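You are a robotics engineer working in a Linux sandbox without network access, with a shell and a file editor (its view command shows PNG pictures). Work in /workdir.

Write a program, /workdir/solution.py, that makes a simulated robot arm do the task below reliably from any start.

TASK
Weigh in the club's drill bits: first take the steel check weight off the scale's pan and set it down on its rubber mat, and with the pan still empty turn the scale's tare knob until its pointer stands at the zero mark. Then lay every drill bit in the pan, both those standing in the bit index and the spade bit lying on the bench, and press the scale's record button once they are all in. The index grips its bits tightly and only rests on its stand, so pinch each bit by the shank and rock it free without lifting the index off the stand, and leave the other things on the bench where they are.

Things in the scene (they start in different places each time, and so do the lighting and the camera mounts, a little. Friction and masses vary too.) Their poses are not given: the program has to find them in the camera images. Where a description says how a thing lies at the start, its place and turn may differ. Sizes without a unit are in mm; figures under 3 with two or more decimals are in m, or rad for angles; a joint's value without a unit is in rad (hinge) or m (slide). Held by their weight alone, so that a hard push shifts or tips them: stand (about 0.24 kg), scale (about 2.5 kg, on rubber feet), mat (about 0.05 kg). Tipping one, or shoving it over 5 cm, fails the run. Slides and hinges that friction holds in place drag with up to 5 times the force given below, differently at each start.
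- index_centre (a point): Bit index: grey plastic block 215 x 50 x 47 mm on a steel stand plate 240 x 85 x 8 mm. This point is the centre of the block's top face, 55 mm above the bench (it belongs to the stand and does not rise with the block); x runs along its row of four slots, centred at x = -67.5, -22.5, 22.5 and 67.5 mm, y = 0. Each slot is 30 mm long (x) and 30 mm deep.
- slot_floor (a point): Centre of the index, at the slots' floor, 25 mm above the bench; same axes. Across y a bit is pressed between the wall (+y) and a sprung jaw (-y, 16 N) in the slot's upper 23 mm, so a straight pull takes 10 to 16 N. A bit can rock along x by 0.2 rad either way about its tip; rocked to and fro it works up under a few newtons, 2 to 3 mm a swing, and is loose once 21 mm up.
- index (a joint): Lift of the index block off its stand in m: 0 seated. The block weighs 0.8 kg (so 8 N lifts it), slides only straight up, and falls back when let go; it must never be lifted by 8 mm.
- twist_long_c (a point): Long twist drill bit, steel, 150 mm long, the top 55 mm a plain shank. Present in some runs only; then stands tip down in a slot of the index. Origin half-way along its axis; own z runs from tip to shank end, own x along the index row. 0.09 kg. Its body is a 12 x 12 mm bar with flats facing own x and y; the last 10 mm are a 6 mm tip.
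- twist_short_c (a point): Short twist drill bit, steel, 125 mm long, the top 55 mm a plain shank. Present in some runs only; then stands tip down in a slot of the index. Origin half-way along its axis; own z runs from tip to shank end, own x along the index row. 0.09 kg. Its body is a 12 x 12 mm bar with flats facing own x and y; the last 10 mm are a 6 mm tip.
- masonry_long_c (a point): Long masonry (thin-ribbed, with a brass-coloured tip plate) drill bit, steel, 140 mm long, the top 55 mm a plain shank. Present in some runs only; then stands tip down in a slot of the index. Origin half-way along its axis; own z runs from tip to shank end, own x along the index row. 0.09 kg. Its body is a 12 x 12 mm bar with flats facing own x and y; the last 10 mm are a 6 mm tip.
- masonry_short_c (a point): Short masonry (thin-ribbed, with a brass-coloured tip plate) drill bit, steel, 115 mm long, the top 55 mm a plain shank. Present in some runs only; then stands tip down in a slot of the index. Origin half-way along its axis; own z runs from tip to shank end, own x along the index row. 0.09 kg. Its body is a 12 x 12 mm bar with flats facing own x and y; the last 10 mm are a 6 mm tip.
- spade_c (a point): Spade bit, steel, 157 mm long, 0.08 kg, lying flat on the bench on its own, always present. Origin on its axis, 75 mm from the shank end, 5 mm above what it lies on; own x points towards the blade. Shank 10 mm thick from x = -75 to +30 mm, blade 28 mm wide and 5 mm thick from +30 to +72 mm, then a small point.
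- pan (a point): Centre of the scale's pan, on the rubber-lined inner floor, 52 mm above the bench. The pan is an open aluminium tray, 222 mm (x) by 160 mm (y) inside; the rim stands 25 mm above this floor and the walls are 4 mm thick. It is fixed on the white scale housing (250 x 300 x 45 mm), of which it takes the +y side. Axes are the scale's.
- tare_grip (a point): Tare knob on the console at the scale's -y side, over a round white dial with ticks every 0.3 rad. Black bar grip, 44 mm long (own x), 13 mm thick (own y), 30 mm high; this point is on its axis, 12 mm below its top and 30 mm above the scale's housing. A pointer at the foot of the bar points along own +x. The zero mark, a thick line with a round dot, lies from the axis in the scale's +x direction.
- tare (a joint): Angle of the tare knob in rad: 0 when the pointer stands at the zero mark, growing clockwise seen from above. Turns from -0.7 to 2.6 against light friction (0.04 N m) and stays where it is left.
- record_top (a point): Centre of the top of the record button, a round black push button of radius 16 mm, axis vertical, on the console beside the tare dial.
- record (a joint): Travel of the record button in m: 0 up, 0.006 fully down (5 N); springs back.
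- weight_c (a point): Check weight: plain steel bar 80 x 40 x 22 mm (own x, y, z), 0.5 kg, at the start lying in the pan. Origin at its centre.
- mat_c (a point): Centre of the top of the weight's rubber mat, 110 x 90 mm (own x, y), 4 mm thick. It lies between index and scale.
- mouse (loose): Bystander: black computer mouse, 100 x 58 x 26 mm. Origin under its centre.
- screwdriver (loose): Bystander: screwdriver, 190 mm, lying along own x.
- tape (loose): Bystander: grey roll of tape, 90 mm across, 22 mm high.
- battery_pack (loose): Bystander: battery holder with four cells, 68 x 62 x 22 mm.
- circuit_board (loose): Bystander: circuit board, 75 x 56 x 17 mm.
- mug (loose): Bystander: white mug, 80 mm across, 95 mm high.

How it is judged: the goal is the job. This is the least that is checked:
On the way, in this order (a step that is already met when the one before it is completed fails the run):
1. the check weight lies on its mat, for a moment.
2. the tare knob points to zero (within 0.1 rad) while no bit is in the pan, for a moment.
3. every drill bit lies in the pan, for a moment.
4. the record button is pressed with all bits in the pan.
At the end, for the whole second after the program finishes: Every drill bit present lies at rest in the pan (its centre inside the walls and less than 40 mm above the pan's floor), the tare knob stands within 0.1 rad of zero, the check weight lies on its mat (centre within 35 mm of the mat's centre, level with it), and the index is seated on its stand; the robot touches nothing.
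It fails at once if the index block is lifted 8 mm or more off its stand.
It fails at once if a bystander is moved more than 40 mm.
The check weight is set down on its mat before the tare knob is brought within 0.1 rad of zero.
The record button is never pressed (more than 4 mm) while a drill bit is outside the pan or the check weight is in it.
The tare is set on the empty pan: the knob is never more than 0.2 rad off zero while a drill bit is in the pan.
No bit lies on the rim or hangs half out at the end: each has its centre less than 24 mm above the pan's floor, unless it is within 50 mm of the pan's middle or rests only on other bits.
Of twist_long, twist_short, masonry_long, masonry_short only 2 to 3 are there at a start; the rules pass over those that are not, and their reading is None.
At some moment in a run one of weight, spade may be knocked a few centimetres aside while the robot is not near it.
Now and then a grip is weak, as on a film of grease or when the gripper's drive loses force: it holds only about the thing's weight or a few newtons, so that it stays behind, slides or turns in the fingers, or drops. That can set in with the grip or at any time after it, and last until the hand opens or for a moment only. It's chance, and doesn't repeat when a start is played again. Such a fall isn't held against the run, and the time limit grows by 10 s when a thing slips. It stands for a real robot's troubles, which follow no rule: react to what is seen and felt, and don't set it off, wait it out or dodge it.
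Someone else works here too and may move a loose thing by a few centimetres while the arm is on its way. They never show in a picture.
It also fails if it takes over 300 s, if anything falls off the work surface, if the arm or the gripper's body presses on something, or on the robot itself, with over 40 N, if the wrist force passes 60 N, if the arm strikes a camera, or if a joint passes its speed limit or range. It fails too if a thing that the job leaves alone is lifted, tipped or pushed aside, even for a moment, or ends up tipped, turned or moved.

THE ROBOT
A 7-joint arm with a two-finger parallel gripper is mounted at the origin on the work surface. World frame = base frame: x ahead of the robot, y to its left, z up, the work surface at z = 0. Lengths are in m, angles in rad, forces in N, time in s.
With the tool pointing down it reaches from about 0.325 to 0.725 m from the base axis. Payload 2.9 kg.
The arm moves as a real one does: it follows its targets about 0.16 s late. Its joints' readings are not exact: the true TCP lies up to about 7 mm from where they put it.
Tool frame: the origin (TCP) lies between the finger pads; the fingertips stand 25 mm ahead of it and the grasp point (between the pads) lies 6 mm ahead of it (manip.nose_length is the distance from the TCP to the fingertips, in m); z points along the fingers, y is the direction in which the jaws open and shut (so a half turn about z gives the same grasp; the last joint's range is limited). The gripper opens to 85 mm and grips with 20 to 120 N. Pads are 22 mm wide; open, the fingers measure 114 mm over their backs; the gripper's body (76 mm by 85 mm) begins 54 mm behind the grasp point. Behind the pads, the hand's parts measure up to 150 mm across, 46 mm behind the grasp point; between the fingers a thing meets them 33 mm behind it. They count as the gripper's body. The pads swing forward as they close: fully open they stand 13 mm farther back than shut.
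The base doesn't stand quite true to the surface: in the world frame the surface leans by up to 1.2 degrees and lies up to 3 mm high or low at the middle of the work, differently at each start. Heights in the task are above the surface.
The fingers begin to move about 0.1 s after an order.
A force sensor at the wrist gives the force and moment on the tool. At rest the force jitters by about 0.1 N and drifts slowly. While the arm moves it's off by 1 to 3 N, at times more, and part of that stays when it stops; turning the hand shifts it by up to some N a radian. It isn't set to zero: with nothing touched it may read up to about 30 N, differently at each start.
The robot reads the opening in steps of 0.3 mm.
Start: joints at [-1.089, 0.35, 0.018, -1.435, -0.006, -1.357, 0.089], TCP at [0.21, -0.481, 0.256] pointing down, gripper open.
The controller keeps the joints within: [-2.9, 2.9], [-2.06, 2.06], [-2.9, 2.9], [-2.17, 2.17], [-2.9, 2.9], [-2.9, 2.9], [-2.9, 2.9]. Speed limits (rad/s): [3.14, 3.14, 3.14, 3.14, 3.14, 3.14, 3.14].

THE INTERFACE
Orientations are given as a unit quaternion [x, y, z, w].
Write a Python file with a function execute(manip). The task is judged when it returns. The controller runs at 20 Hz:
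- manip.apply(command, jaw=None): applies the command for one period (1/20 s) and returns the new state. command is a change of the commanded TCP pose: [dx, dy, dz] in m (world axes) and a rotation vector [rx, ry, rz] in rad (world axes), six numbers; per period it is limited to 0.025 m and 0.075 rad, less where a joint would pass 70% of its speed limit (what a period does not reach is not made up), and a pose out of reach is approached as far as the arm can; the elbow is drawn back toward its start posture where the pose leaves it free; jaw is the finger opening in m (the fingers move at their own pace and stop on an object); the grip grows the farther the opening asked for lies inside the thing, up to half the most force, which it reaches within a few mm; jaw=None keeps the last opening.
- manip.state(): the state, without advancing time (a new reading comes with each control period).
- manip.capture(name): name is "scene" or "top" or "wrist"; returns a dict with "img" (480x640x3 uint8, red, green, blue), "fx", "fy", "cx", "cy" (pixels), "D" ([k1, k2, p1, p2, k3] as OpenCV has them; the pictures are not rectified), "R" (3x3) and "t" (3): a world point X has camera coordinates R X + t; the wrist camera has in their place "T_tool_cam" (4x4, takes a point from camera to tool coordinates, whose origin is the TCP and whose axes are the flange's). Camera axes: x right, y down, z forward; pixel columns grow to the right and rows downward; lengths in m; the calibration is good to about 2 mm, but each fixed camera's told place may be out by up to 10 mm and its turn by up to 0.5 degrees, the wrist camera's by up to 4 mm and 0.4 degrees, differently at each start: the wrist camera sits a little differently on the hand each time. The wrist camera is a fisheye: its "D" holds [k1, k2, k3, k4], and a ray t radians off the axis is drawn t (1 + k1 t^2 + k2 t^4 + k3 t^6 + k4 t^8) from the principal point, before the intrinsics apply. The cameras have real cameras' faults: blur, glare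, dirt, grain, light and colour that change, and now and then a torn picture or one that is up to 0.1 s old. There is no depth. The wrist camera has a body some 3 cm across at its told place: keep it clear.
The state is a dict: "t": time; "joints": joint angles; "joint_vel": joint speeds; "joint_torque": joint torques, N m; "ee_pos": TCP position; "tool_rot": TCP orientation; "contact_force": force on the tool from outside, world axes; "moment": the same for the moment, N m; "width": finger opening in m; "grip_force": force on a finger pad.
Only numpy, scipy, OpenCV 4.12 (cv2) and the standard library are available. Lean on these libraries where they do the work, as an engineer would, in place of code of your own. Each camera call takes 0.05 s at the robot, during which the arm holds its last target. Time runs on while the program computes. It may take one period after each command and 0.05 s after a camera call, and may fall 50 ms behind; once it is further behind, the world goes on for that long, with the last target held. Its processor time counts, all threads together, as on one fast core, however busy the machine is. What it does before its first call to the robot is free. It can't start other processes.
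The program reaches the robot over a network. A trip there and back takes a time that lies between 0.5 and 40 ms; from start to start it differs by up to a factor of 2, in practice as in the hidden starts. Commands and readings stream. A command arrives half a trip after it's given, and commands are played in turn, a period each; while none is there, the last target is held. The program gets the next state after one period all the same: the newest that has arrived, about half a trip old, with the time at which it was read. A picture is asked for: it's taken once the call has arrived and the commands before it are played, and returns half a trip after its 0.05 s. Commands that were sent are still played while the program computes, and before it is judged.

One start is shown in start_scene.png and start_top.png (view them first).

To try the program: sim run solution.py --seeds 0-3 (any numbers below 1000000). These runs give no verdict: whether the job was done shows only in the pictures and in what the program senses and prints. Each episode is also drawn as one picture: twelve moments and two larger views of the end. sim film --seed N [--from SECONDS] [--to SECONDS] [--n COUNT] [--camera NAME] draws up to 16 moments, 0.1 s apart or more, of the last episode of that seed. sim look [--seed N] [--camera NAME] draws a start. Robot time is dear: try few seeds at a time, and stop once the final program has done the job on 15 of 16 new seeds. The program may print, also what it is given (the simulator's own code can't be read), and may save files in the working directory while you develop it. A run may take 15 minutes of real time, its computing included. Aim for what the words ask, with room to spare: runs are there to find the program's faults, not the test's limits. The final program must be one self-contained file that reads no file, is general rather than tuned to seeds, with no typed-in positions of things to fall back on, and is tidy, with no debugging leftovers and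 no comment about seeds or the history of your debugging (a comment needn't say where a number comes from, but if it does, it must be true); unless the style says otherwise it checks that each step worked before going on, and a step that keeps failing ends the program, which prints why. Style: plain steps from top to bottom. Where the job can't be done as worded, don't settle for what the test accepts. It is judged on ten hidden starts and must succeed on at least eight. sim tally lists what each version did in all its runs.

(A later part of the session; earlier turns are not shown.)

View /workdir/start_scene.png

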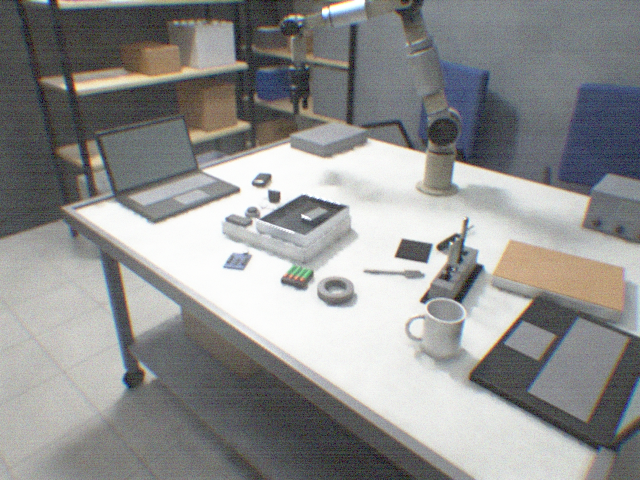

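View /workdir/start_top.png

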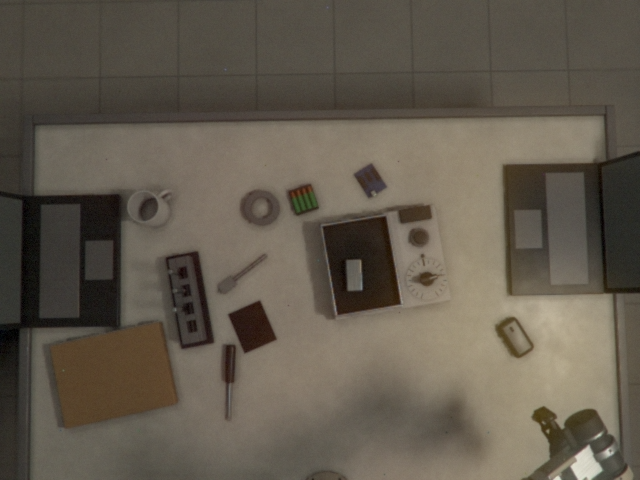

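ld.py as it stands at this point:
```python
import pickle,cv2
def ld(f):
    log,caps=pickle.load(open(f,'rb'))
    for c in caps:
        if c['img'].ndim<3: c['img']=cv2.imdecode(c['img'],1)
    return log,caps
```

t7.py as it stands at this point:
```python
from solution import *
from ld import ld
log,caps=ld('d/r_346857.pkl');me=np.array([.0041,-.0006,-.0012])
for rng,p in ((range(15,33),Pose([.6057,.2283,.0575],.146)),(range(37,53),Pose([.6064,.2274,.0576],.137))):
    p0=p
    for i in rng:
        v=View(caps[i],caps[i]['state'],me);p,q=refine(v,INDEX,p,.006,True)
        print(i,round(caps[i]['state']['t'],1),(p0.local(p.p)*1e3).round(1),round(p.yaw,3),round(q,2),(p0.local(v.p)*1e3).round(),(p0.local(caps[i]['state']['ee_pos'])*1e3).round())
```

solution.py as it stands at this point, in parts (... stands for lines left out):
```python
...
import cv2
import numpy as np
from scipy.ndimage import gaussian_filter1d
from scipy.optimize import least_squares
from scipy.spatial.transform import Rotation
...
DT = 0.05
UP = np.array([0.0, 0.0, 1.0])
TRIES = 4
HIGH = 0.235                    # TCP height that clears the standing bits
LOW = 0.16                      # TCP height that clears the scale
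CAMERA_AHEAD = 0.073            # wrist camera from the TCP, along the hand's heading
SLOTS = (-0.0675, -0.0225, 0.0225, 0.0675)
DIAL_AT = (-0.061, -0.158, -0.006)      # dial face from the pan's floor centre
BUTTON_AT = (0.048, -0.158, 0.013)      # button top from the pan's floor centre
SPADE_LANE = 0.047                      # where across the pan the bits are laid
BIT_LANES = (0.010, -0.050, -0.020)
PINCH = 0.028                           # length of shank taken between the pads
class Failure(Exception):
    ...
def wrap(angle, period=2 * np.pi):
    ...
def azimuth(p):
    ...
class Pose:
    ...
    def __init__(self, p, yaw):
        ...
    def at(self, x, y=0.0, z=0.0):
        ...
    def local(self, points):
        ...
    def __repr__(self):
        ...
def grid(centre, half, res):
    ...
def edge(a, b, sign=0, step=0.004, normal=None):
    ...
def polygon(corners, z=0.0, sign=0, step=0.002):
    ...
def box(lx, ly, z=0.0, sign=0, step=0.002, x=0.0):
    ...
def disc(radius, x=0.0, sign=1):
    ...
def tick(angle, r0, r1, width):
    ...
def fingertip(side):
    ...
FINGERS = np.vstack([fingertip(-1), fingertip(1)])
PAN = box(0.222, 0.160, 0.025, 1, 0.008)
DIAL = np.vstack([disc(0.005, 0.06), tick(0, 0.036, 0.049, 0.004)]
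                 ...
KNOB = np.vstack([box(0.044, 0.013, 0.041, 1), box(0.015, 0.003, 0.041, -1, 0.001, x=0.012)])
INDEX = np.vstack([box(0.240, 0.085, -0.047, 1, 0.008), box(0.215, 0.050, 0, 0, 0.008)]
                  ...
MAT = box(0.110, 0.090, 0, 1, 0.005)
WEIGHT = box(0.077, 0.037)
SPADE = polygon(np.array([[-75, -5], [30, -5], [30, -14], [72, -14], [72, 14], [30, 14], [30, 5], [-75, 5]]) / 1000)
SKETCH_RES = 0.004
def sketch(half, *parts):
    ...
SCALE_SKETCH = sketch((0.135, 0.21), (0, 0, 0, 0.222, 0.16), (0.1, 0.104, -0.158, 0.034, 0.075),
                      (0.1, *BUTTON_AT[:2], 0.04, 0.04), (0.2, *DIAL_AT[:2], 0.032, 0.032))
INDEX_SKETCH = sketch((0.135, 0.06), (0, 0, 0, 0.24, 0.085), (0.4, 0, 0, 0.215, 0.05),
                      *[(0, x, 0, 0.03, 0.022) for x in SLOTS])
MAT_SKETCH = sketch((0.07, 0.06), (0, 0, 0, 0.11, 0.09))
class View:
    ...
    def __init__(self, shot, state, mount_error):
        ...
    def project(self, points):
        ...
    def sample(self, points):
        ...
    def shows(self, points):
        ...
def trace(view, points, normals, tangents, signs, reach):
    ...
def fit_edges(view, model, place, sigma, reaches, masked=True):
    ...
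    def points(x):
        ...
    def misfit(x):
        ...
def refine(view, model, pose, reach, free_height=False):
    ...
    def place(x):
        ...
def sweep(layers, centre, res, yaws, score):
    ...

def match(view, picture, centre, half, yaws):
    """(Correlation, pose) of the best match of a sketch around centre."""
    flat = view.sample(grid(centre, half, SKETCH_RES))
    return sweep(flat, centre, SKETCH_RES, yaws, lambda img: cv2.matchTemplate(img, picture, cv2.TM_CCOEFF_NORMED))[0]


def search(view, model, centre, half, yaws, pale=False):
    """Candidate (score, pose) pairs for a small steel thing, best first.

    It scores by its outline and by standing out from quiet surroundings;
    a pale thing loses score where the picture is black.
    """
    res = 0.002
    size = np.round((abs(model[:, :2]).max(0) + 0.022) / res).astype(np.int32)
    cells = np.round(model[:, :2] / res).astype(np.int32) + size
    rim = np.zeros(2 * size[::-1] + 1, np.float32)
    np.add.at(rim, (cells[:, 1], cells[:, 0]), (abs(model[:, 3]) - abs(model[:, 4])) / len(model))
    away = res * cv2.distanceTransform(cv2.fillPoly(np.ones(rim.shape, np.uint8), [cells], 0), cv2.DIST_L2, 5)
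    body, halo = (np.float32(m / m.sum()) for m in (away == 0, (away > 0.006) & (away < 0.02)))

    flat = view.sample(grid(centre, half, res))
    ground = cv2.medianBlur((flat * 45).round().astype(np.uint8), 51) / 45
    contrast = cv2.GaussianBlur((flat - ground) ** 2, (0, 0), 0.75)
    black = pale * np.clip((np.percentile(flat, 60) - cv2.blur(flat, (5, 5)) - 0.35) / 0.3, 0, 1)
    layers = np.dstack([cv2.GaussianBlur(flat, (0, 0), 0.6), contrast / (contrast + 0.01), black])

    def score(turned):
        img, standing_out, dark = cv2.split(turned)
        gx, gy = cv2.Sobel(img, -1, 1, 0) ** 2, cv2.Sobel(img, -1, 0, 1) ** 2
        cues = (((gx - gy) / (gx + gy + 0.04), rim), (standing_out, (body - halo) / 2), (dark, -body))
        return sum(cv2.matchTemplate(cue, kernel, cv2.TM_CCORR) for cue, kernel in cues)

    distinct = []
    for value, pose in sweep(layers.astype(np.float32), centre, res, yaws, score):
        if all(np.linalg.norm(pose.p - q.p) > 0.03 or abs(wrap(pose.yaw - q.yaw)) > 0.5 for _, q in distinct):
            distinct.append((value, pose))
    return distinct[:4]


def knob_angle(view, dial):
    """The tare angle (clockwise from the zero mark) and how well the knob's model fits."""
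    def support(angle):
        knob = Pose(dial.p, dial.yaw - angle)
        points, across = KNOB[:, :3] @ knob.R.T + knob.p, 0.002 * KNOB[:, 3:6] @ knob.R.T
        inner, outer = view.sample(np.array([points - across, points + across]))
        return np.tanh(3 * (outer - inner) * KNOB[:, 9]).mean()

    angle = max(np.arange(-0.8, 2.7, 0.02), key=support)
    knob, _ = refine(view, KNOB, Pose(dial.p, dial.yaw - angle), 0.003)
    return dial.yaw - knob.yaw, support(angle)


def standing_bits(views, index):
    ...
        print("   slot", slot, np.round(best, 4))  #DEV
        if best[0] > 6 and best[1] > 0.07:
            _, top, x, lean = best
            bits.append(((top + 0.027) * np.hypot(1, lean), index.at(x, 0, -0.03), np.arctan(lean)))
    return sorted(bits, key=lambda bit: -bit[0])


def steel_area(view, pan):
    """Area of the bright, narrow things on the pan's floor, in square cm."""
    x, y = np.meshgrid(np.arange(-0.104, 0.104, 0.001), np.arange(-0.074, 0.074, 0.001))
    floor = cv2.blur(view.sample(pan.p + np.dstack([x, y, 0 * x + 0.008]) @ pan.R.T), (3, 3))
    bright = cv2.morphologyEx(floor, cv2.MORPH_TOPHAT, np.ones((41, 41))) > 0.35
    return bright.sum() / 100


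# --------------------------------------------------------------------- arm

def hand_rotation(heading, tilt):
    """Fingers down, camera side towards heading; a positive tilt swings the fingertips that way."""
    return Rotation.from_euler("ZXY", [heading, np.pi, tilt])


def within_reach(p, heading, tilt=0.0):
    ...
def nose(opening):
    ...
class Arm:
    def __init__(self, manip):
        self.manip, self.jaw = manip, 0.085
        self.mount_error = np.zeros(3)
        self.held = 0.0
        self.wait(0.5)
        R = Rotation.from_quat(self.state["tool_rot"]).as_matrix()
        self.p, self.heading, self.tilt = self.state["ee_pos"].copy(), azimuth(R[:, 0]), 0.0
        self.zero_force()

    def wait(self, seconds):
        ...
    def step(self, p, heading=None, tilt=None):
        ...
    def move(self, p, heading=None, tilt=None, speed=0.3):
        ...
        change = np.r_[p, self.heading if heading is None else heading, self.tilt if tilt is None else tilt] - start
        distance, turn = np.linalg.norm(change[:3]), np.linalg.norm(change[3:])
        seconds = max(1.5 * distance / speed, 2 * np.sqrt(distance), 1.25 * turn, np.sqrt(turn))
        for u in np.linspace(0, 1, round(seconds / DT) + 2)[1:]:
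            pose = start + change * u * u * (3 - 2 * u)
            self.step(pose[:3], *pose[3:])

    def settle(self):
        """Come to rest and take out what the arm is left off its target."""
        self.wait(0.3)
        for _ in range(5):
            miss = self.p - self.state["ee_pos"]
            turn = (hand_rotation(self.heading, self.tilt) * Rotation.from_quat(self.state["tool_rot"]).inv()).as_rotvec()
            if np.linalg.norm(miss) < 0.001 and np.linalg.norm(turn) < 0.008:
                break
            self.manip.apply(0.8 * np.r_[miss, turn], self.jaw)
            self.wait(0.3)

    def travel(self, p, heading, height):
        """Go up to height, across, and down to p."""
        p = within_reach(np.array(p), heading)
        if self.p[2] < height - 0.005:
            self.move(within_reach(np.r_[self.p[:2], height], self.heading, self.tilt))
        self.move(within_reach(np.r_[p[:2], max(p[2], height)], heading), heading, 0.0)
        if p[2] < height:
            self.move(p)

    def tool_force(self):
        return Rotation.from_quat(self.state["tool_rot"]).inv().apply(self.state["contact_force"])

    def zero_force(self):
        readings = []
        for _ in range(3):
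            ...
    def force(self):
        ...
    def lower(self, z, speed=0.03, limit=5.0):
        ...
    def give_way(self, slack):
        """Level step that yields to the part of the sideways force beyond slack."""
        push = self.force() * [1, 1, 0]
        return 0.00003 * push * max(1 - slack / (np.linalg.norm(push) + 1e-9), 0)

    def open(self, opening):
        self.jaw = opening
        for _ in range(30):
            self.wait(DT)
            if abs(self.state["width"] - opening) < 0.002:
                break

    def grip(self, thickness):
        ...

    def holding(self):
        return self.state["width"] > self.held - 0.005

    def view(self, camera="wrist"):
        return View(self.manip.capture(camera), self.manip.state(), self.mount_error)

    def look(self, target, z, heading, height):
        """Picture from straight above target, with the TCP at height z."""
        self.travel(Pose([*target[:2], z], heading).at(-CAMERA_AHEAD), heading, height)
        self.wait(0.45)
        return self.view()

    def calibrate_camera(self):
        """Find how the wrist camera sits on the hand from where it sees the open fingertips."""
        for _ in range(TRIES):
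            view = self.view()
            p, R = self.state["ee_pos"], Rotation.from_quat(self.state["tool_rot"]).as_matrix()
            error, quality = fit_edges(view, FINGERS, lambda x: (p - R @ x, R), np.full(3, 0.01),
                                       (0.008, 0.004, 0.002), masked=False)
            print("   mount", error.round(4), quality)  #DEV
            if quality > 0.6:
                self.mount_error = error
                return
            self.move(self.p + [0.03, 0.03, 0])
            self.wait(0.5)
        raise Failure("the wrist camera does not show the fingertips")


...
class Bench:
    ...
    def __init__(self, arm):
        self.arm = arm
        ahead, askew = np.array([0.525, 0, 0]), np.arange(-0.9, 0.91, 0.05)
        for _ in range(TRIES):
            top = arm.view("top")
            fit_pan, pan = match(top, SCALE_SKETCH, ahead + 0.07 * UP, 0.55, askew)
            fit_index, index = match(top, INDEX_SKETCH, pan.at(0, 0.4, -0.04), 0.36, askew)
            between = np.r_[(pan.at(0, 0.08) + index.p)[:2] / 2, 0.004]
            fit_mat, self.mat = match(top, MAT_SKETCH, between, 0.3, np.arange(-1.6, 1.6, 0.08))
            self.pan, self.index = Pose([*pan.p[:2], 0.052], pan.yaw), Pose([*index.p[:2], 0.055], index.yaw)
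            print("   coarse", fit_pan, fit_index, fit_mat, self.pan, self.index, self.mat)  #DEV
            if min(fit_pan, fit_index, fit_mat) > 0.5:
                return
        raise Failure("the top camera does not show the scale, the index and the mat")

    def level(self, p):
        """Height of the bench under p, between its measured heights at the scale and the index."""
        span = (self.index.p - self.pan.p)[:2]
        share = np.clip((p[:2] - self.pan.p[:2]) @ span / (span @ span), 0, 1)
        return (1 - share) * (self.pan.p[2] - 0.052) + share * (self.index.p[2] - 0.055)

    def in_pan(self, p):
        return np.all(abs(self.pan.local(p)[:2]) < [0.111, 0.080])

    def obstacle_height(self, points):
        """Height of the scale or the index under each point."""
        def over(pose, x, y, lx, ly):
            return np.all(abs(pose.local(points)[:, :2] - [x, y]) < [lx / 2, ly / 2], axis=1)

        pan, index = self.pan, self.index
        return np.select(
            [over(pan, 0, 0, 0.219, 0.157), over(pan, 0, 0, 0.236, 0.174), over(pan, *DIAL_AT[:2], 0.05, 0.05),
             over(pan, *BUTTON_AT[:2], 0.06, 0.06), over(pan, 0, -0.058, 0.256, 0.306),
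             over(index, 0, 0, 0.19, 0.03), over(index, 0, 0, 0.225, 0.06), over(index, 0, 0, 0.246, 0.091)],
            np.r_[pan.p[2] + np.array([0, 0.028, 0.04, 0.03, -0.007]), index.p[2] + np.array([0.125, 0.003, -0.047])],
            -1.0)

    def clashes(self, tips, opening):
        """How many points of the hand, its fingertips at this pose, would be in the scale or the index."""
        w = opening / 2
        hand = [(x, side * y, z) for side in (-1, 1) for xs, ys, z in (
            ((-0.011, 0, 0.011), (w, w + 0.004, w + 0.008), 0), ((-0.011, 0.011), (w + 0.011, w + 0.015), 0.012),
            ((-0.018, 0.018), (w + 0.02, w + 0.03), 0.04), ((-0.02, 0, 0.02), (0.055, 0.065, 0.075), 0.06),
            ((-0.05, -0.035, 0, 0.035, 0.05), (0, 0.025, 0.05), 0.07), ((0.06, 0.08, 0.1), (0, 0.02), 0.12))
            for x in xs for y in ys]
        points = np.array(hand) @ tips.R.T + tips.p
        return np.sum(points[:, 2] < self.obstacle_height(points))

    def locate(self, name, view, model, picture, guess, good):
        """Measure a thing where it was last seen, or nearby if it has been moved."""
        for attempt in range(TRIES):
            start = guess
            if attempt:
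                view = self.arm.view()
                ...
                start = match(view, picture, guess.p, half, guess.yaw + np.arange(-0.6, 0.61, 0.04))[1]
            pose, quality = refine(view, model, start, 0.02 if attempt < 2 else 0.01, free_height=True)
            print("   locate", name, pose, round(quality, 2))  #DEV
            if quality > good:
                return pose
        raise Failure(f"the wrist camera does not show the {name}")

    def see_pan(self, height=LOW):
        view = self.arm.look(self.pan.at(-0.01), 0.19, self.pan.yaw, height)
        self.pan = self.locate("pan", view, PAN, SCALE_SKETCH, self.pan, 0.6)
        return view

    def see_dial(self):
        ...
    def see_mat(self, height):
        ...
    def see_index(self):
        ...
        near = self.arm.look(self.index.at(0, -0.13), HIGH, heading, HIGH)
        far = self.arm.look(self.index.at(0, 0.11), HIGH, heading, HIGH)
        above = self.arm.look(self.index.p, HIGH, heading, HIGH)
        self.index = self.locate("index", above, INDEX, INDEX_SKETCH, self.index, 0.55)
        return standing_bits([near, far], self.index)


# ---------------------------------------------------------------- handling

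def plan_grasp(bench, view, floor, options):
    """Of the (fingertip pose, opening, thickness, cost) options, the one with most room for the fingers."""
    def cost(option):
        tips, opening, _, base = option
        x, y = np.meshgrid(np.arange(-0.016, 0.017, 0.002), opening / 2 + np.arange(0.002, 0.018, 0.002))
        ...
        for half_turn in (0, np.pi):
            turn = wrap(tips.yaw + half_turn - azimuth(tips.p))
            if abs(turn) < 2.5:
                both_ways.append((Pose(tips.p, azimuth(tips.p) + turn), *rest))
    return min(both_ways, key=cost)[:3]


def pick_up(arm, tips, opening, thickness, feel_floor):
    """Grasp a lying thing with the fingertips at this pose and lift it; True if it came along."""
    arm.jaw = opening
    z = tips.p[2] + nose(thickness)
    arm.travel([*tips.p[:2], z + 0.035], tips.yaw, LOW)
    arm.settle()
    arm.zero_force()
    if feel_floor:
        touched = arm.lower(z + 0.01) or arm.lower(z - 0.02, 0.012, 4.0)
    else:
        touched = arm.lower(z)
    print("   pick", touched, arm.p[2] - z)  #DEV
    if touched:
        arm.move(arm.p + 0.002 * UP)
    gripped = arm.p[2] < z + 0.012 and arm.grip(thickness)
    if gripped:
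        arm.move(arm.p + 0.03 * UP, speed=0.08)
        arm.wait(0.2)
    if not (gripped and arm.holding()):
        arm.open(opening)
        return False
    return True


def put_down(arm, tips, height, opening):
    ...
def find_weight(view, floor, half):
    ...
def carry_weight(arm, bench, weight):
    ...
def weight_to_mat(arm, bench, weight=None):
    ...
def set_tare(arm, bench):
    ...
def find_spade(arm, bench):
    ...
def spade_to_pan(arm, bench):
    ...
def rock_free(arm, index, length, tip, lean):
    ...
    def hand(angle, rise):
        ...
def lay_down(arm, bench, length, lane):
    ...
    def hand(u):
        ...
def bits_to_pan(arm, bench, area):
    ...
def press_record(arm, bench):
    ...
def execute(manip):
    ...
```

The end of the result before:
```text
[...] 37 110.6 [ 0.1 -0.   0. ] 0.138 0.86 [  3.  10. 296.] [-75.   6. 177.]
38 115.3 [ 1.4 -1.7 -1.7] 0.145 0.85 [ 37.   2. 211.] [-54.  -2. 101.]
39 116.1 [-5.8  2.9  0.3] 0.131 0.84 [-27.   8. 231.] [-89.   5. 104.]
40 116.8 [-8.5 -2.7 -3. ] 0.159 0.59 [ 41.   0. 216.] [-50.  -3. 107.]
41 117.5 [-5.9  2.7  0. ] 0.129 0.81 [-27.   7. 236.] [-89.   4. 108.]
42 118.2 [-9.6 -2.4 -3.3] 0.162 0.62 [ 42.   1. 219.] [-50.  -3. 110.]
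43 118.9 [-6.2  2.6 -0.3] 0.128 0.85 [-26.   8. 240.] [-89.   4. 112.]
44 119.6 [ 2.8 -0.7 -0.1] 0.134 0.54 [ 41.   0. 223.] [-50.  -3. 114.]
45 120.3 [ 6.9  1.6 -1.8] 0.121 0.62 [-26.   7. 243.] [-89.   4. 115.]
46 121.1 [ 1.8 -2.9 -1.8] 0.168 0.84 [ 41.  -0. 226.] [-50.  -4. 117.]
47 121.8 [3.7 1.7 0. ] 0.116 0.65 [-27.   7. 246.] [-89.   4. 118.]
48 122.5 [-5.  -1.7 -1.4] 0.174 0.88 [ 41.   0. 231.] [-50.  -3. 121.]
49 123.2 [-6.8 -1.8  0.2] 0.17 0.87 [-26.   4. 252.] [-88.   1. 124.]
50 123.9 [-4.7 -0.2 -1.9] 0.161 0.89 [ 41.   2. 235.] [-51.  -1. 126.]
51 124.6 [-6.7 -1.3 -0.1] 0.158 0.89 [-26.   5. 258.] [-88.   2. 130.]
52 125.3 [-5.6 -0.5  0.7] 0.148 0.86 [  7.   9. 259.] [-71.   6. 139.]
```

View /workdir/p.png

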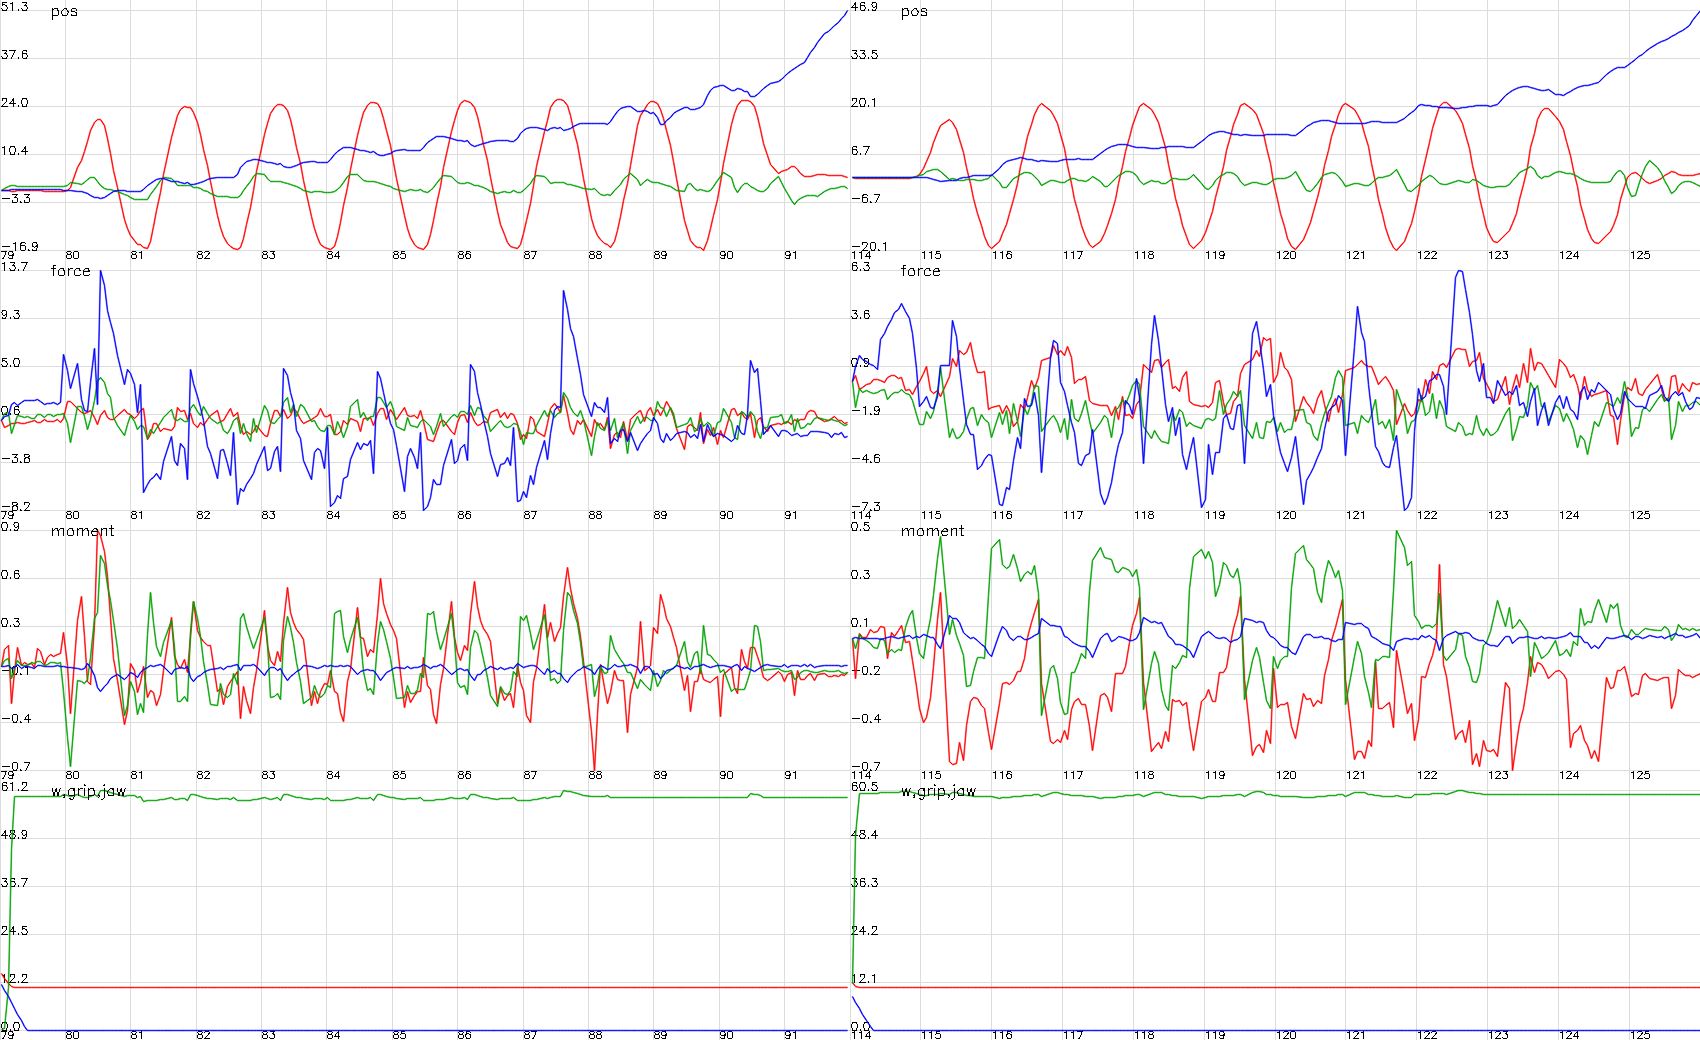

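```bash
cd /workdir; python3 - <<'E'
s=open('solution.py').read()
def rep(a,b):
    global s
    assert s.count(a)==1,(a,s.count(a)); s=s.replace(a,b)
def between(a,b,new):
    global s
    i=s.index(a); j=s.index(b,i) if b else len(s); s=s[:i]+new+s[j:]

between('def search(','def knob_angle','''def search(view, model, centre, half, yaws, pale=False, earlier=None):
    """Candidate (score, pose) pairs for a slender steel thing, best first.

    It scores by its outline and by standing out from quiet surroundings. A pale thing loses
    score where the picture is black; what an earlier view already showed is discounted.
    """
    res = 0.002
    size = np.round((abs(model[:, :2]).max(0) + 0.022) / res).astype(np.int32)
    cells = np.round(model[:, :2] / res).astype(np.int32) + size
    rim = np.zeros(2 * size[::-1] + 1, np.float32)
    np.add.at(rim, (cells[:, 1], cells[:, 0]), (abs(model[:, 3]) - abs(model[:, 4])) / len(model))
    away = res * cv2.distanceTransform(cv2.fillPoly(np.ones(rim.shape, np.uint8), [cells], 0), cv2.DIST_L2, 5)
    body, halo = (np.float32(m / m.sum()) for m in (away == 0, (away > 0.006) & (away < 0.02)))

    def layers(source):
        flat = source.sample(grid(centre, half, res))
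        ground = cv2.medianBlur((flat * 45).round().astype(np.uint8), 51) / 45
        contrast = cv2.GaussianBlur((flat - ground) ** 2, (0, 0), 0.75)
        black = pale * np.clip((np.percentile(flat, 60) - cv2.blur(flat, (5, 5)) - 0.35) / 0.3, 0, 1)
        return np.dstack([cv2.GaussianBlur(flat, (0, 0), 0.6), contrast / (contrast + 0.01), black])

    def likeness(img, standing_out, black):
        cues = ((edge_direction(img), rim), (standing_out, (body - halo) / 2), (black, -body))
        return sum(cv2.matchTemplate(cue, kernel, cv2.TM_CCORR) for cue, kernel in cues)

    def score(turned):
        planes = cv2.split(turned)
        known = cv2.dilate(likeness(*planes[3:]), np.ones((15, 15))).clip(0) if earlier else 0
        return likeness(*planes[:3]) - known

    stack = np.dstack([layers(source) for source in (view, earlier) if source]).astype(np.float32)
    distinct = []
    for value, pose in sweep(stack, centre, res, yaws, score):
        if all(np.linalg.norm(pose.p - q.p) > 0.03 or abs(wrap(pose.yaw - q.yaw)) > 0.5 for _, q in distinct):
            distinct.append((value, pose))
    return distinct


def find_weight(view, floor, half):
    """Pose of the weight's top face if it lies within half of the floor point, else None."""
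    def score(img):
        direction = edge_direction(img)
        flanks = -cv2.blur(cv2.erode(direction, np.ones((2, 1))), (33, 1))
        ends = cv2.blur(cv2.dilate(direction, np.ones((1, 2))), (1, 15))
        sides = np.array([flanks[:-19, 20:-19], flanks[19:, 20:-19], ends[10:-9, :-39], ends[10:-9, 39:]])
        busy = cv2.blur(abs(direction), (29, 11))[10:-9, 20:-19]
        black = cv2.blur(np.float32(img < rubber + 0.25), (33, 15))[10:-9, 20:-19]
        return (sides.mean(0) + sides.min(0)) / 2 - 0.4 * busy - black

    top = floor + 0.022 * UP
    flat = cv2.GaussianBlur(view.sample(grid(top, half + 0.04, 0.002)), (0, 0), 0.6)
    rubber = np.percentile(flat, 4)
    value, pose = sweep(flat, top, 0.002, np.arange(0, np.pi, 0.05), score)[0]
    print("   weight", pose, round(value, 2))  #DEV
    return refine(view, WEIGHT, pose, 0.004)[0] if value > 0.5 else None


''')
rep('def search(','''def edge_direction(img):
    """1 on a clear edge that runs down the picture, -1 on one that runs across, 0 where there is none."""
    gx, gy = cv2.Sobel(img, -1, 1, 0) ** 2, cv2.Sobel(img, -1, 0, 1) ** 2
    return (gx - gy) / (gx + gy + 0.04)


def search(''')
between('def steel_area','# --------------------------------------------------------------------- arm','''def rim_plane():
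    """Points at the height of the pan's rim, over the pan and a little around it, in the pan's frame."""
    x, y = np.meshgrid(np.arange(-0.135, 0.135, 0.001), np.arange(-0.104, 0.104, 0.001))
    return np.dstack([x, y, np.full_like(x, 0.025)])


def pan_picture(view, pan):
    """The pan in shades from 0 (its rubber floor) to 1 (the white around it)."""
    img = cv2.blur(np.exp(view.sample(rim_plane() @ pan.R.T + pan.p)), (3, 3))
    rubber, white = np.percentile(img[40:-40, 40:-40], 35), np.percentile(img, 90)
    return (img - rubber) / (white - rubber)


def pan_change(before, after):
    """Steel gained inside the pan (square cm), and the points of a new thing that lies across its rim."""
    slack, speck = np.ones((7, 7)), np.ones((5, 5))
    brighter, darker = (cv2.morphologyEx(np.uint8(a - cv2.dilate(b, slack) > 0.13), cv2.MORPH_OPEN, speck) > 0
                        for a, b in ((after, before), (-after, -before)))
    points = rim_plane()
    inside = np.all(abs(points[..., :2]) < [0.111, 0.080], axis=2)
    gain = (np.sum(brighter & inside) - np.sum(darker & inside)) / 100
    _, labels = cv2.connectedComponents(cv2.dilate(np.uint8(brighter | darker), np.ones((17, 17))))
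    for label in np.unique(labels[(brighter | darker) & ~inside]):
        patch = (labels == label) & (brighter | darker)
        print("   rim", np.sum(patch & inside), np.sum(patch & ~inside), points[patch].mean(0))  #DEV
        if np.sum(patch & inside) > 80 and np.sum(patch & ~inside) > 40:
            return gain, points[patch]
    return gain, None


''')
between('    def settle(self):','    def tool_force','''    def settle(self):
        """Come to rest, take out what the arm is left off its target, and zero the force."""
        self.wait(0.3)
        for _ in range(4):
            miss = self.p - self.state["ee_pos"]
            turn = hand_rotation(self.heading, self.tilt) * Rotation.from_quat(self.state["tool_rot"]).inv()
            if np.linalg.norm(miss) < 0.0012 and turn.magnitude() < 0.01:
                break
            self.manip.apply(0.7 * np.r_[miss, turn.as_rotvec()], self.jaw)
            self.wait(0.35)
        self.zero_force()

''')
rep('''        """Level step that yields to the part of the sideways force beyond slack."""
        push = self.force() * [1, 1, 0]
''','''        """Small step that yields to the part of the force beyond slack."""
        push = self.force()
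''')
between('    def look(self, target','    def calibrate_camera','')
rep('''        self.zero_force()

    def wait''','''        self.home = Pose(self.p, self.heading)
        self.zero_force()

    def wait''')
rep('''            top = arm.view("top")
''','''            top = self.at_start = arm.view("top")
''')
rep('''    def in_pan(self, p):
        return np.all(abs(self.pan.local(p)[:2]) < [0.111, 0.080])
''','''    def in_pan(self, p):
        return np.all(abs(self.pan.local(p)[:2]) < [0.111, 0.080])

    def safe_height(self, points):
        """TCP height at which the hand may pass over these points."""
        x, y, _ = self.index.local(points).T
        return HIGH if np.any(np.hypot(np.maximum(abs(x) - 0.08, 0), y) < 0.11) else LOW

    def travel(self, p, heading):
        """Go up to a safe height, across, and down to p."""
        arm = self.arm
        p = within_reach(np.array(p), heading)
        height = max(self.safe_height(np.linspace(arm.p, p, 20)), arm.carry_height)
        if np.hypot(*(p - arm.p)[:2]) < 0.1 and p[2] < arm.p[2]:
            height = min(height, arm.p[2])
        if arm.p[2] < height - 0.005:
            arm.move(within_reach(np.r_[arm.p[:2], height], arm.heading))
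        arm.move(within_reach(np.r_[p[:2], max(p[2], height)], heading), heading, 0.0)
        if p[2] < height:
            arm.move(p)

    def look(self, target, heading, z=LOW):
        """Wrist picture from straight above target."""
        p = Pose(target, heading).at(-CAMERA_AHEAD)
        self.travel([*p[:2], max(z, self.safe_height(p[None]), self.arm.carry_height)], heading)
        self.arm.wait(0.45)
        return self.arm.view()
''')
rep("self.held = 0.0\n","self.held = 0.0                 # opening at the last grip\n        self.carry_height = 0.0         # least TCP height for what hangs from the hand\n")
rep('''        self.jaw = opening
        for''','''        self.jaw, self.carry_height = opening, 0.0
        for''')
between('    def see_pan(','# ---------------------------------------------------------------- handling','''    def see_pan(self):
        view = self.look(self.pan.at(-0.015), self.pan.yaw, 0.2)
        self.pan = self.locate("pan", view, PAN, SCALE_SKETCH, self.pan, 0.6)
        return view

    def see_pan_contents(self):
        self.arm.jaw = 0.085
        view = self.see_pan()
        return pan_picture(view, self.pan)

    def see_dial(self):
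        """The dial's pose and the knob's angle on it."""
        for _ in range(TRIES):
            view = self.look(self.pan.at(*DIAL_AT), self.pan.yaw)
            dial, quality = refine(view, DIAL, Pose(self.pan.at(*DIAL_AT), self.pan.yaw), 0.006)
            angle, support = knob_angle(view, dial)
            print("   dial", dial, round(quality, 2), round(angle, 3), round(support, 2))  #DEV
            if quality > 0.7 and support > 0.25:
                return dial, angle
            self.see_pan()
        raise Failure("the wrist camera does not show the tare knob")

    def see_mat(self):
        view = self.look(self.mat.p, wrap(self.mat.yaw, np.pi))
        self.mat = self.locate("mat", view, MAT, MAT_SKETCH, self.mat, 0.6)
        return view

    def see_index(self):
        """The bits that stand in the index."""
        near, far, above = (self.look(self.index.at(0, y), self.index.yaw, HIGH) for y in (-0.13, 0.11, 0))
        self.index = self.locate("index", above, INDEX, INDEX_SKETCH, self.index, 0.55)
        return standing_bits([near, far], self.index)

    def see_from_top(self):
        """Top picture with the arm out of the way."""
        self.travel(self.arm.home.p, self.arm.home.yaw)
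        self.arm.wait(0.3)
        return self.arm.view("top")


''')
between('def pick_up(',None,'''def pick_up(arm, bench, tips, opening, thickness):
    """Grasp a lying thing with the fingertips at this pose and lift it; True if it came along.

    For a thin thing the fingers first feel for what it lies on.
    """
    arm.jaw = opening
    z = tips.p[2] + nose(thickness)
    bench.travel([*tips.p[:2], z + 0.035], tips.yaw)
    arm.settle()
    touched = arm.lower(z + 0.008) or arm.lower(z - 0.02 if thickness < 0.02 else z, 0.012, 4.0)
    print("   pick", tips, opening, touched, round(arm.p[2] - z, 4))  #DEV
    if touched:
        arm.move(arm.p + 0.002 * UP)
    if arm.p[2] < z + 0.012 and arm.grip(thickness):
        arm.move(arm.p + 0.03 * UP, speed=0.08)
        if arm.holding():
            return True
    arm.open(opening)
    arm.move(arm.p + 0.03 * UP)
    return False


def put_down(arm, bench, tips, opening):
    """Carry what is held to where the fingertips are at this pose, lower it until it rests, and let go."""
    z = tips.p[2] + nose(arm.held)
    bench.travel([*tips.p[:2], z + 0.075], tips.yaw)
    arm.wait(0.3)
    arm.zero_force()
    touched = arm.lower(z + 0.016, 0.05, 10.0) or arm.lower(z - 0.02, 0.015, 4.0)
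    print("   put", touched, round(arm.p[2] - z, 4), arm.state["width"])  #DEV
    arm.wait(0.15)
    arm.open(opening)
    arm.move(arm.p + 0.04 * UP, speed=0.12)


def shank_to_pan(arm, bench, view, bit, grasp_range, thickness, lane):
    """One go at moving a lying bit, its pose on its axis, to a lane of the pan."""
    options = [(Pose(bit.at(x, 0, 0.001 - thickness / 2), bit.yaw), thickness + 0.016, thickness, 10 * abs(x))
               for x in np.arange(*grasp_range, 0.005)]
    tips, opening, _ = plan_grasp(bench, view, bit.p, options)
    if not pick_up(arm, bench, tips, opening, thickness):
        return
    arm.carry_height = 0.2
    bench.see_pan()
    if arm.holding():
        place = bench.pan.at(-tips.local(bit.p)[0], lane, 0.001)
        put_down(arm, bench, Pose(place, bench.pan.yaw), thickness + 0.012)
    else:
        arm.open(opening)


# ------------------------------------------------------------------- steps

def carry_weight(arm, bench, weight):
    """One go at moving the weight from where it was seen to the middle of the mat."""
    view = bench.look(weight.p, azimuth(weight.p) + wrap(weight.yaw - azimuth(weight.p), np.pi))
    floor = weight.p - 0.022 * UP
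    weight = find_weight(view, floor, 0.07)
    if weight is None:
        return
    options = [(Pose(weight.at(x, 0, -0.017), weight.yaw), opening, 0.04, 20 * abs(x) + 20 * (0.056 - opening))
               for x in (0, -0.01, 0.01) for opening in (0.056, 0.046)]
    options.append((Pose(weight.at(0, 0, -0.017), weight.yaw + np.pi / 2), 0.085, 0.08, 2.0))
    tips, opening, thickness = plan_grasp(bench, view, floor, options)
    if not pick_up(arm, bench, tips, opening, thickness):
        return
    bench.see_mat()
    if not arm.holding():
        return
    opening = min(thickness + 0.02, 0.085)
    places = [Pose(bench.mat.at(0, 0, 0.005), arm.heading + turn) for turn in (0, -np.pi / 2, np.pi / 2)]
    places = [place for place in places if abs(place.yaw - azimuth(place.p)) < 2.5]
    put_down(arm, bench, min(places, key=lambda place: bench.clashes(place, opening + 0.01)), opening)


def seek_weight(bench):
    """Look for the weight in the pan, then on the bench between the pan and the mat."""
    weight = find_weight(bench.see_pan(), bench.pan.p, 0.1)
    if weight is None:
        middle = (bench.pan.at(0, 0.08) + bench.mat.p) / 2
        middle[2] = bench.level(middle)
        weight = find_weight(bench.look(middle, 0.0, 0.2), middle, 0.17)
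    return weight


def weight_to_mat(arm, bench, weight):
    """Move the weight, if its place is given, and go on until it is seen in the middle of its mat."""
    for _ in range(TRIES + 1):
        if weight is not None:
            carry_weight(arm, bench, weight)
        arm.jaw = 0.085
        view = bench.see_mat()
        weight = find_weight(view, bench.mat.p, 0.1)
        if weight is None:
            weight = seek_weight(bench)
        elif np.hypot(*bench.mat.local(weight.p)[:2]) < 0.018:
            return
    raise Failure("the check weight could not be set on its mat")


def set_tare(arm, bench):
    """Turn the knob until its pointer is seen at the zero mark."""
    bench.see_pan()
    for _ in range(TRIES + 1):
        dial, angle = bench.see_dial()
        if abs(angle) < 0.04:
            return
        arm.jaw = 0.036
        z = dial.p[2] + 0.022 + nose(0.013)
        arm.move([*dial.p[:2], z + 0.04], dial.yaw - angle)
        arm.settle()
        if not arm.lower(z) and arm.grip(0.013):
            for u in np.linspace(0, 1, 10 + round(abs(angle) / 0.03)):
                arm.step(arm.p + arm.give_way(4.0), dial.yaw - angle * (1 - u * u * (3 - 2 * u)))
            for _ in range(8):
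                arm.step(arm.p + arm.give_way(4.0))
        arm.open(0.036)
        arm.move(arm.p + 0.04 * UP, speed=0.12)
    raise Failure("the tare knob could not be set to zero")


def look_closely(bench, guess, model, pale):
    """Pose of a lying bit and the view it was measured in, if there is one at the guess, else None."""
    view = bench.look(guess.p, azimuth(guess.p) + wrap(guess.yaw - azimuth(guess.p) + 0.6, np.pi) - 0.6)
    for score, pose in search(view, model, guess.p, 0.16, np.arange(0, 2 * np.pi, 0.05), pale)[:3]:
        pose, quality = refine(view, model, pose, 0.004)
        print("   close", guess, pose, round(score, 2), round(quality, 2))  #DEV
        if score > 0.72 and quality > 0.55 and np.linalg.norm(pose.p - guess.p) < 0.065:
            return view, pose
    return None


def find_spade(bench):
    """A close view of the spade bit on the bench and its pose, or None."""
    middle = (bench.pan.at(0, 0.09) + bench.index.at(0, -0.04)) / 2
    middle[2] = bench.level(middle) + 0.005
    for shift in (-0.04, 0.1):
        view = bench.look(middle + [shift, 0, 0], 0.0, HIGH)
        for _, guess in search(view, SPADE, middle, 0.32, np.arange(0, 2 * np.pi, 0.06), pale=True)[:2]:
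            if found := look_closely(bench, guess, SPADE, pale=True):
                return found
    return None


def find_on_rim(bench, points, length):
    """A close view and the pose of a bit that shows at these points across the pan's rim."""
    middle = points.mean(0)
    axis = np.linalg.svd(points - middle, full_matrices=False)[2][0]
    axis *= np.sign(axis @ points[np.argmax((abs(points[:, :2]) - [0.111, 0.080]).max(1))] - axis @ middle)
    centre = middle + axis * (((points - middle) @ axis).max() - length / 2)
    return bench.arm.view(), Pose(bench.pan.at(*centre[:2], 0.012), bench.pan.yaw + azimuth(axis))


def find_fallen(bench, length):
    """A close view and the pose of a bit that has fallen on the bench, or None."""
    model = box(length - 0.005, 0.012)
    middle = (bench.pan.p + bench.index.p) / 2
    middle[2] = bench.level(middle) + 0.006
    top = bench.see_from_top()
    guesses = search(top, model, middle, 0.44, np.arange(0, np.pi, 0.05), earlier=bench.at_start)
    print("   guesses", [(round(s, 2), p) for s, p in guesses[:6]])  #DEV
    guesses = [pose for _, pose in guesses if bench.obstacle_height(pose.p[None])[0] < middle[2] + 0.02]
    for guess in guesses[:3]:
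        if found := look_closely(bench, guess, model, pale=False):
            return found
    return None


def ensure_in_pan(arm, bench, before, seek, length, thickness, lane):
    """Check that the pan holds one more bit than in the picture before; if not, fetch it.

    seek() finds the bit on the bench. Returns the pan's new picture.
    """
    for _ in range(TRIES + 1):
        after = bench.see_pan_contents()
        gain, on_rim = pan_change(before, after)
        print("   gain", gain)  #DEV
        if on_rim is None and gain > 2.0:
            return after
        found = seek() if on_rim is None else find_on_rim(bench, on_rim, length)
        if found:
            shank_to_pan(arm, bench, *found, (-0.05, 0.011), thickness, lane)
    raise Failure("a bit could not be found or laid in the pan")


def rock_free(arm, bench, length, tip, lean):
    """Pinch a standing bit and rock it about its tip under a light pull; True if it is out and held."""
    index = bench.index
    lever = length - PINCH + nose(0.012)            # from the bit's tip to the TCP

    def hand(angle, rise):
        return tip + rise * UP + lever * (np.sin(angle) * index.R[:, 0] + np.cos(angle) * UP)

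    arm.jaw = 0.04
    arm.move(within_reach(np.r_[hand(lean, 0)[:2], HIGH], index.yaw), index.yaw)
    arm.move(hand(lean, PINCH + 0.01), tilt=-lean)
    arm.settle()
    if arm.lower(hand(lean, 0)[2]) or not arm.grip(0.012):
        arm.open(0.04)
        return False

    tip = tip + arm.p - hand(lean, 0)
    rise, free = 0.0, 0
    for k in range(round(25 / DT)):
        fade = min(k / 8, 1)
        angle = (1 - fade) * lean + fade * 0.16 * np.sin(2 * np.pi * k * DT / 1.5)
        pull = -arm.force()[2]
        rise += np.clip(0.00006 * (4.3 - pull), -0.0005, 0.00025)
        tip = tip + index.R[:, 1] * (arm.give_way(2.0) @ index.R[:, 1])
        arm.step(hand(angle, rise), tilt=-angle)
        free = free + 1 if pull < 3.5 else 0
        if not arm.holding() or rise > 0.025 and free > 20 and abs(angle) < 0.02:
            break
    print("   rocked", k * DT, round(rise, 4), free, arm.state["width"])  #DEV
    while rise < 0.06 and arm.holding() and -arm.force()[2] < 6:
        rise += 0.0012
        arm.step(hand(0, rise), tilt=0.0)
    if rise < 0.06 or not arm.holding():
        arm.open(0.04)
        return False
    arm.carry_height = bench.pan.p[2] + 0.05 + lever
    arm.move(within_reach(np.r_[(arm.p - 0.06 * index.R[:, 1])[:2], arm.carry_height], arm.heading))
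    return True


def lay_down(arm, bench, length, lane):
    """Stand the held bit's tip on the pan's floor and let it swivel in the pinch until it lies."""
    lever = length - PINCH / 2                      # from the bit's tip to where it swivels
    outward = 1 if np.hypot(*bench.pan.p[:2]) > 0.56 else -1
    slant, drag = 0.55, 0.022

    def hand(u):
        angle = slant + u * (np.pi / 2 - slant)
        tilt = outward * (slant - 0.45 * np.clip((u - 0.25) / 0.75, 0, 1))
        x = length / 2 + drag * (1 - u) - 0.008 - lever * np.sin(angle)
        pivot = bench.pan.at(outward * x, lane, lever * np.cos(angle) + 0.017 * u)
        return pivot - hand_rotation(bench.pan.yaw, tilt).apply([0, 0, nose(0) - PINCH / 2]), tilt

    start, tilt = hand(0)
    arm.move(start + 0.055 * UP, bench.pan.yaw, tilt)
    arm.wait(0.3)
    arm.zero_force()
    arm.lower(start[2], 0.04)
    arm.jaw = arm.held - 0.001
    above = arm.p[2] - start[2]
    print("   lay", outward, round(above, 4))  #DEV
    for u in np.r_[np.linspace(0, 1, 50), np.ones(40)]:
        p, tilt = hand(u)
        above = max(above + np.clip(0.00015 * (arm.force()[2] - 14), -0.001, 0.003), 0)
        arm.step(p + above * UP, tilt=tilt)
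        if u == 1 and above == 0:
            break
    arm.wait(0.3)
    print("   laid", round(above, 4), arm.force().round(1), arm.state["width"], round(arm.state["grip_force"]))  #DEV
    arm.open(0.022)
    arm.move(arm.p + 0.04 * UP, tilt=0.0, speed=0.12)


def spade_to_pan(arm, bench):
    """Lay the spade bit in the empty pan; returns the pan's picture."""
    empty = bench.see_pan_contents()
    if found := find_spade(bench):
        shank_to_pan(arm, bench, *found, (-0.05, 0.011), 0.010, SPADE_LANE)
    return ensure_in_pan(arm, bench, empty, lambda: find_spade(bench), 0.157, 0.010, SPADE_LANE)


def index_to_pan(arm, bench, picture):
    """Empty the index into the pan, tallest bit first."""
    laid = failures = 0
    bits = bench.see_index()
    while bits:
        length, count, lane = bits[0][0], len(bits), BIT_LANES[laid % len(BIT_LANES)]
        if rock_free(arm, bench, *bits[0]):
            bench.see_pan()
            if arm.holding():
                lay_down(arm, bench, length, lane)
            else:
                arm.open(0.085)
        else:
            bits = bench.see_index()
            if len(bits) >= count:
                failures += 1
                if failures > TRIES:
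                    raise Failure("a bit could not be freed from the index")
                continue
        picture = ensure_in_pan(arm, bench, picture, lambda: find_fallen(bench, length), length, 0.012, lane)
        laid += 1
        bits = bench.see_index()
    if laid < 2:
        raise Failure("fewer bits were seen in the index than there should be")


def press_record(arm, bench):
    """Press the button with the shut fingers until it is felt to bottom out."""
    for _ in range(TRIES):
        bench.see_pan()
        dial, angle = bench.see_dial()
        if abs(angle) > 0.08:
            raise Failure("the tare knob has left the zero mark")
        top = dial.at(*np.subtract(BUTTON_AT, DIAL_AT)) + nose(0) * UP
        arm.jaw = 0.0
        arm.move(top + 0.05 * UP)
        arm.move(top + 0.014 * UP)
        arm.settle()
        pressed = arm.lower(top[2] - 0.02, 0.01, 12.0)
        depth = top[2] - arm.p[2]
        print("   press", pressed, round(depth, 4))  #DEV
        arm.wait(0.3)
        arm.move(arm.p + 0.05 * UP, speed=0.12)
        if pressed and depth > -0.003:
            return
    raise Failure("the record button could not be pressed")


def execute(manip):
    arm = Arm(manip)
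    try:
        arm.calibrate_camera()
        bench = Bench(arm)

        weight_to_mat(arm, bench, seek_weight(bench))
        print("the check weight is on its mat")

        set_tare(arm, bench)
        print("the tare is at zero")

        picture = spade_to_pan(arm, bench)
        print("the spade bit is in the pan")

        index_to_pan(arm, bench, picture)
        print("the index is empty and its bits are in the pan")

        press_record(arm, bench)
        print("the record button has been pressed")

        weight_to_mat(arm, bench, None)
        print("the check weight is still on its mat: done")
    except Failure as failure:
        print("stopped:", failure)
    arm.wait(0.3)
''')
open('solution.py','w').write(s)
E
cat > t8.py <<'E'
from solution import *
from ld import ld
for f,me,pan,mat,ps,ws,ms in (('d/r_346857.pkl',[.0041,-.0006,-.0012],Pose([.5223,-.2231,.0548],-.158),[.675,.0567,.003],(6,12,34,54,58),(2,3,6,12,54),(4,5,60)),('d/r_297762.pkl',[.001,-.0011,.0004],Pose([.4786,-.125,.0597],-.15),[.6278,.0569,.0064],(8,14,19,24,29,33),(2,5,8,14,19,29),(3,6,7,35))):
    log,caps=ld(f);V=lambda i:View(caps[i],caps[i]['state'],np.array(me))
    pics=[pan_picture(V(i),refine(V(i),PAN,pan,.008,True)[0]) for i in ps]
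    for a,b in zip(pics,pics[1:]): print(pan_change(a,b))
    print('pan');[find_weight(V(i),pan.p,.1) for i in ws]
    print('mat');[find_weight(V(i),np.array(mat),.1) for i in ms]
E
python3 t8.py
```

```text
(np.float64(19.05), None)
(np.float64(6.01), None)
(np.float64(9.91), None)
(np.float64(0.0), None)
pan
   weight (0.4721, -0.2340, 0.0768) turned 0.450 0.93
   weight (0.4705, -0.2341, 0.0768) turned 0.400 0.9
   weight (0.5682, -0.2695, 0.0768) turned 3.050 0.26
   weight (0.5683, -0.2731, 0.0768) turned 0.000 0.24
   weight (0.5668, -0.2562, 0.0768) turned 2.950 0.34
mat
   weight (0.6391, 0.1433, 0.0250) turned 0.200 0.32
   weight (0.6756, 0.0527, 0.0250) turned 0.150 0.97
   weight (0.6753, 0.0547, 0.0250) turned 0.150 0.97
   rim 0 12 [-0.1335 -0.103   0.025 ]
   rim 0 95 [-0.12757895 -0.07452632  0.025     ]
   rim 4660 214 [-0.03962721  0.05274066  0.025     ]
(np.float64(-12.08), array([[-0.101,  0.014,  0.025],
       [-0.1  ,  0.014,  0.025],
       [-0.099,  0.014,  0.025],
       ...,
       [-0.135,  0.103,  0.025],
       [-0.134,  0.103,  0.025],
       [-0.133,  0.103,  0.025]], shape=(4874, 3)))
(np.float64(65.48), None)
(np.float64(5.77), None)
(np.float64(9.24), None)
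(np.float64(0.0), None)
pan
   weight (0.4715, -0.1180, 0.0817) turned 0.150 0.94
   weight (0.4692, -0.1163, 0.0817) turned 0.150 0.96
   weight (0.3972, -0.2192, 0.0817) turned 2.950 0.27
   weight (0.3948, -0.2208, 0.0817) turned 2.950 0.27
   weight (0.3952, -0.2188, 0.0817) turned 2.950 0.26
   weight (0.3952, -0.2188, 0.0817) turned 2.950 0.26
mat
   weight (0.7045, 0.0510, 0.0284) turned 1.650 0.15
   weight (0.6168, 0.1342, 0.0284) turned 3.050 0.32
   weight (0.6266, 0.0487, 0.0284) turned 0.100 0.92
   weight (0.6287, 0.0510, 0.0284) turned 0.150 0.92
```

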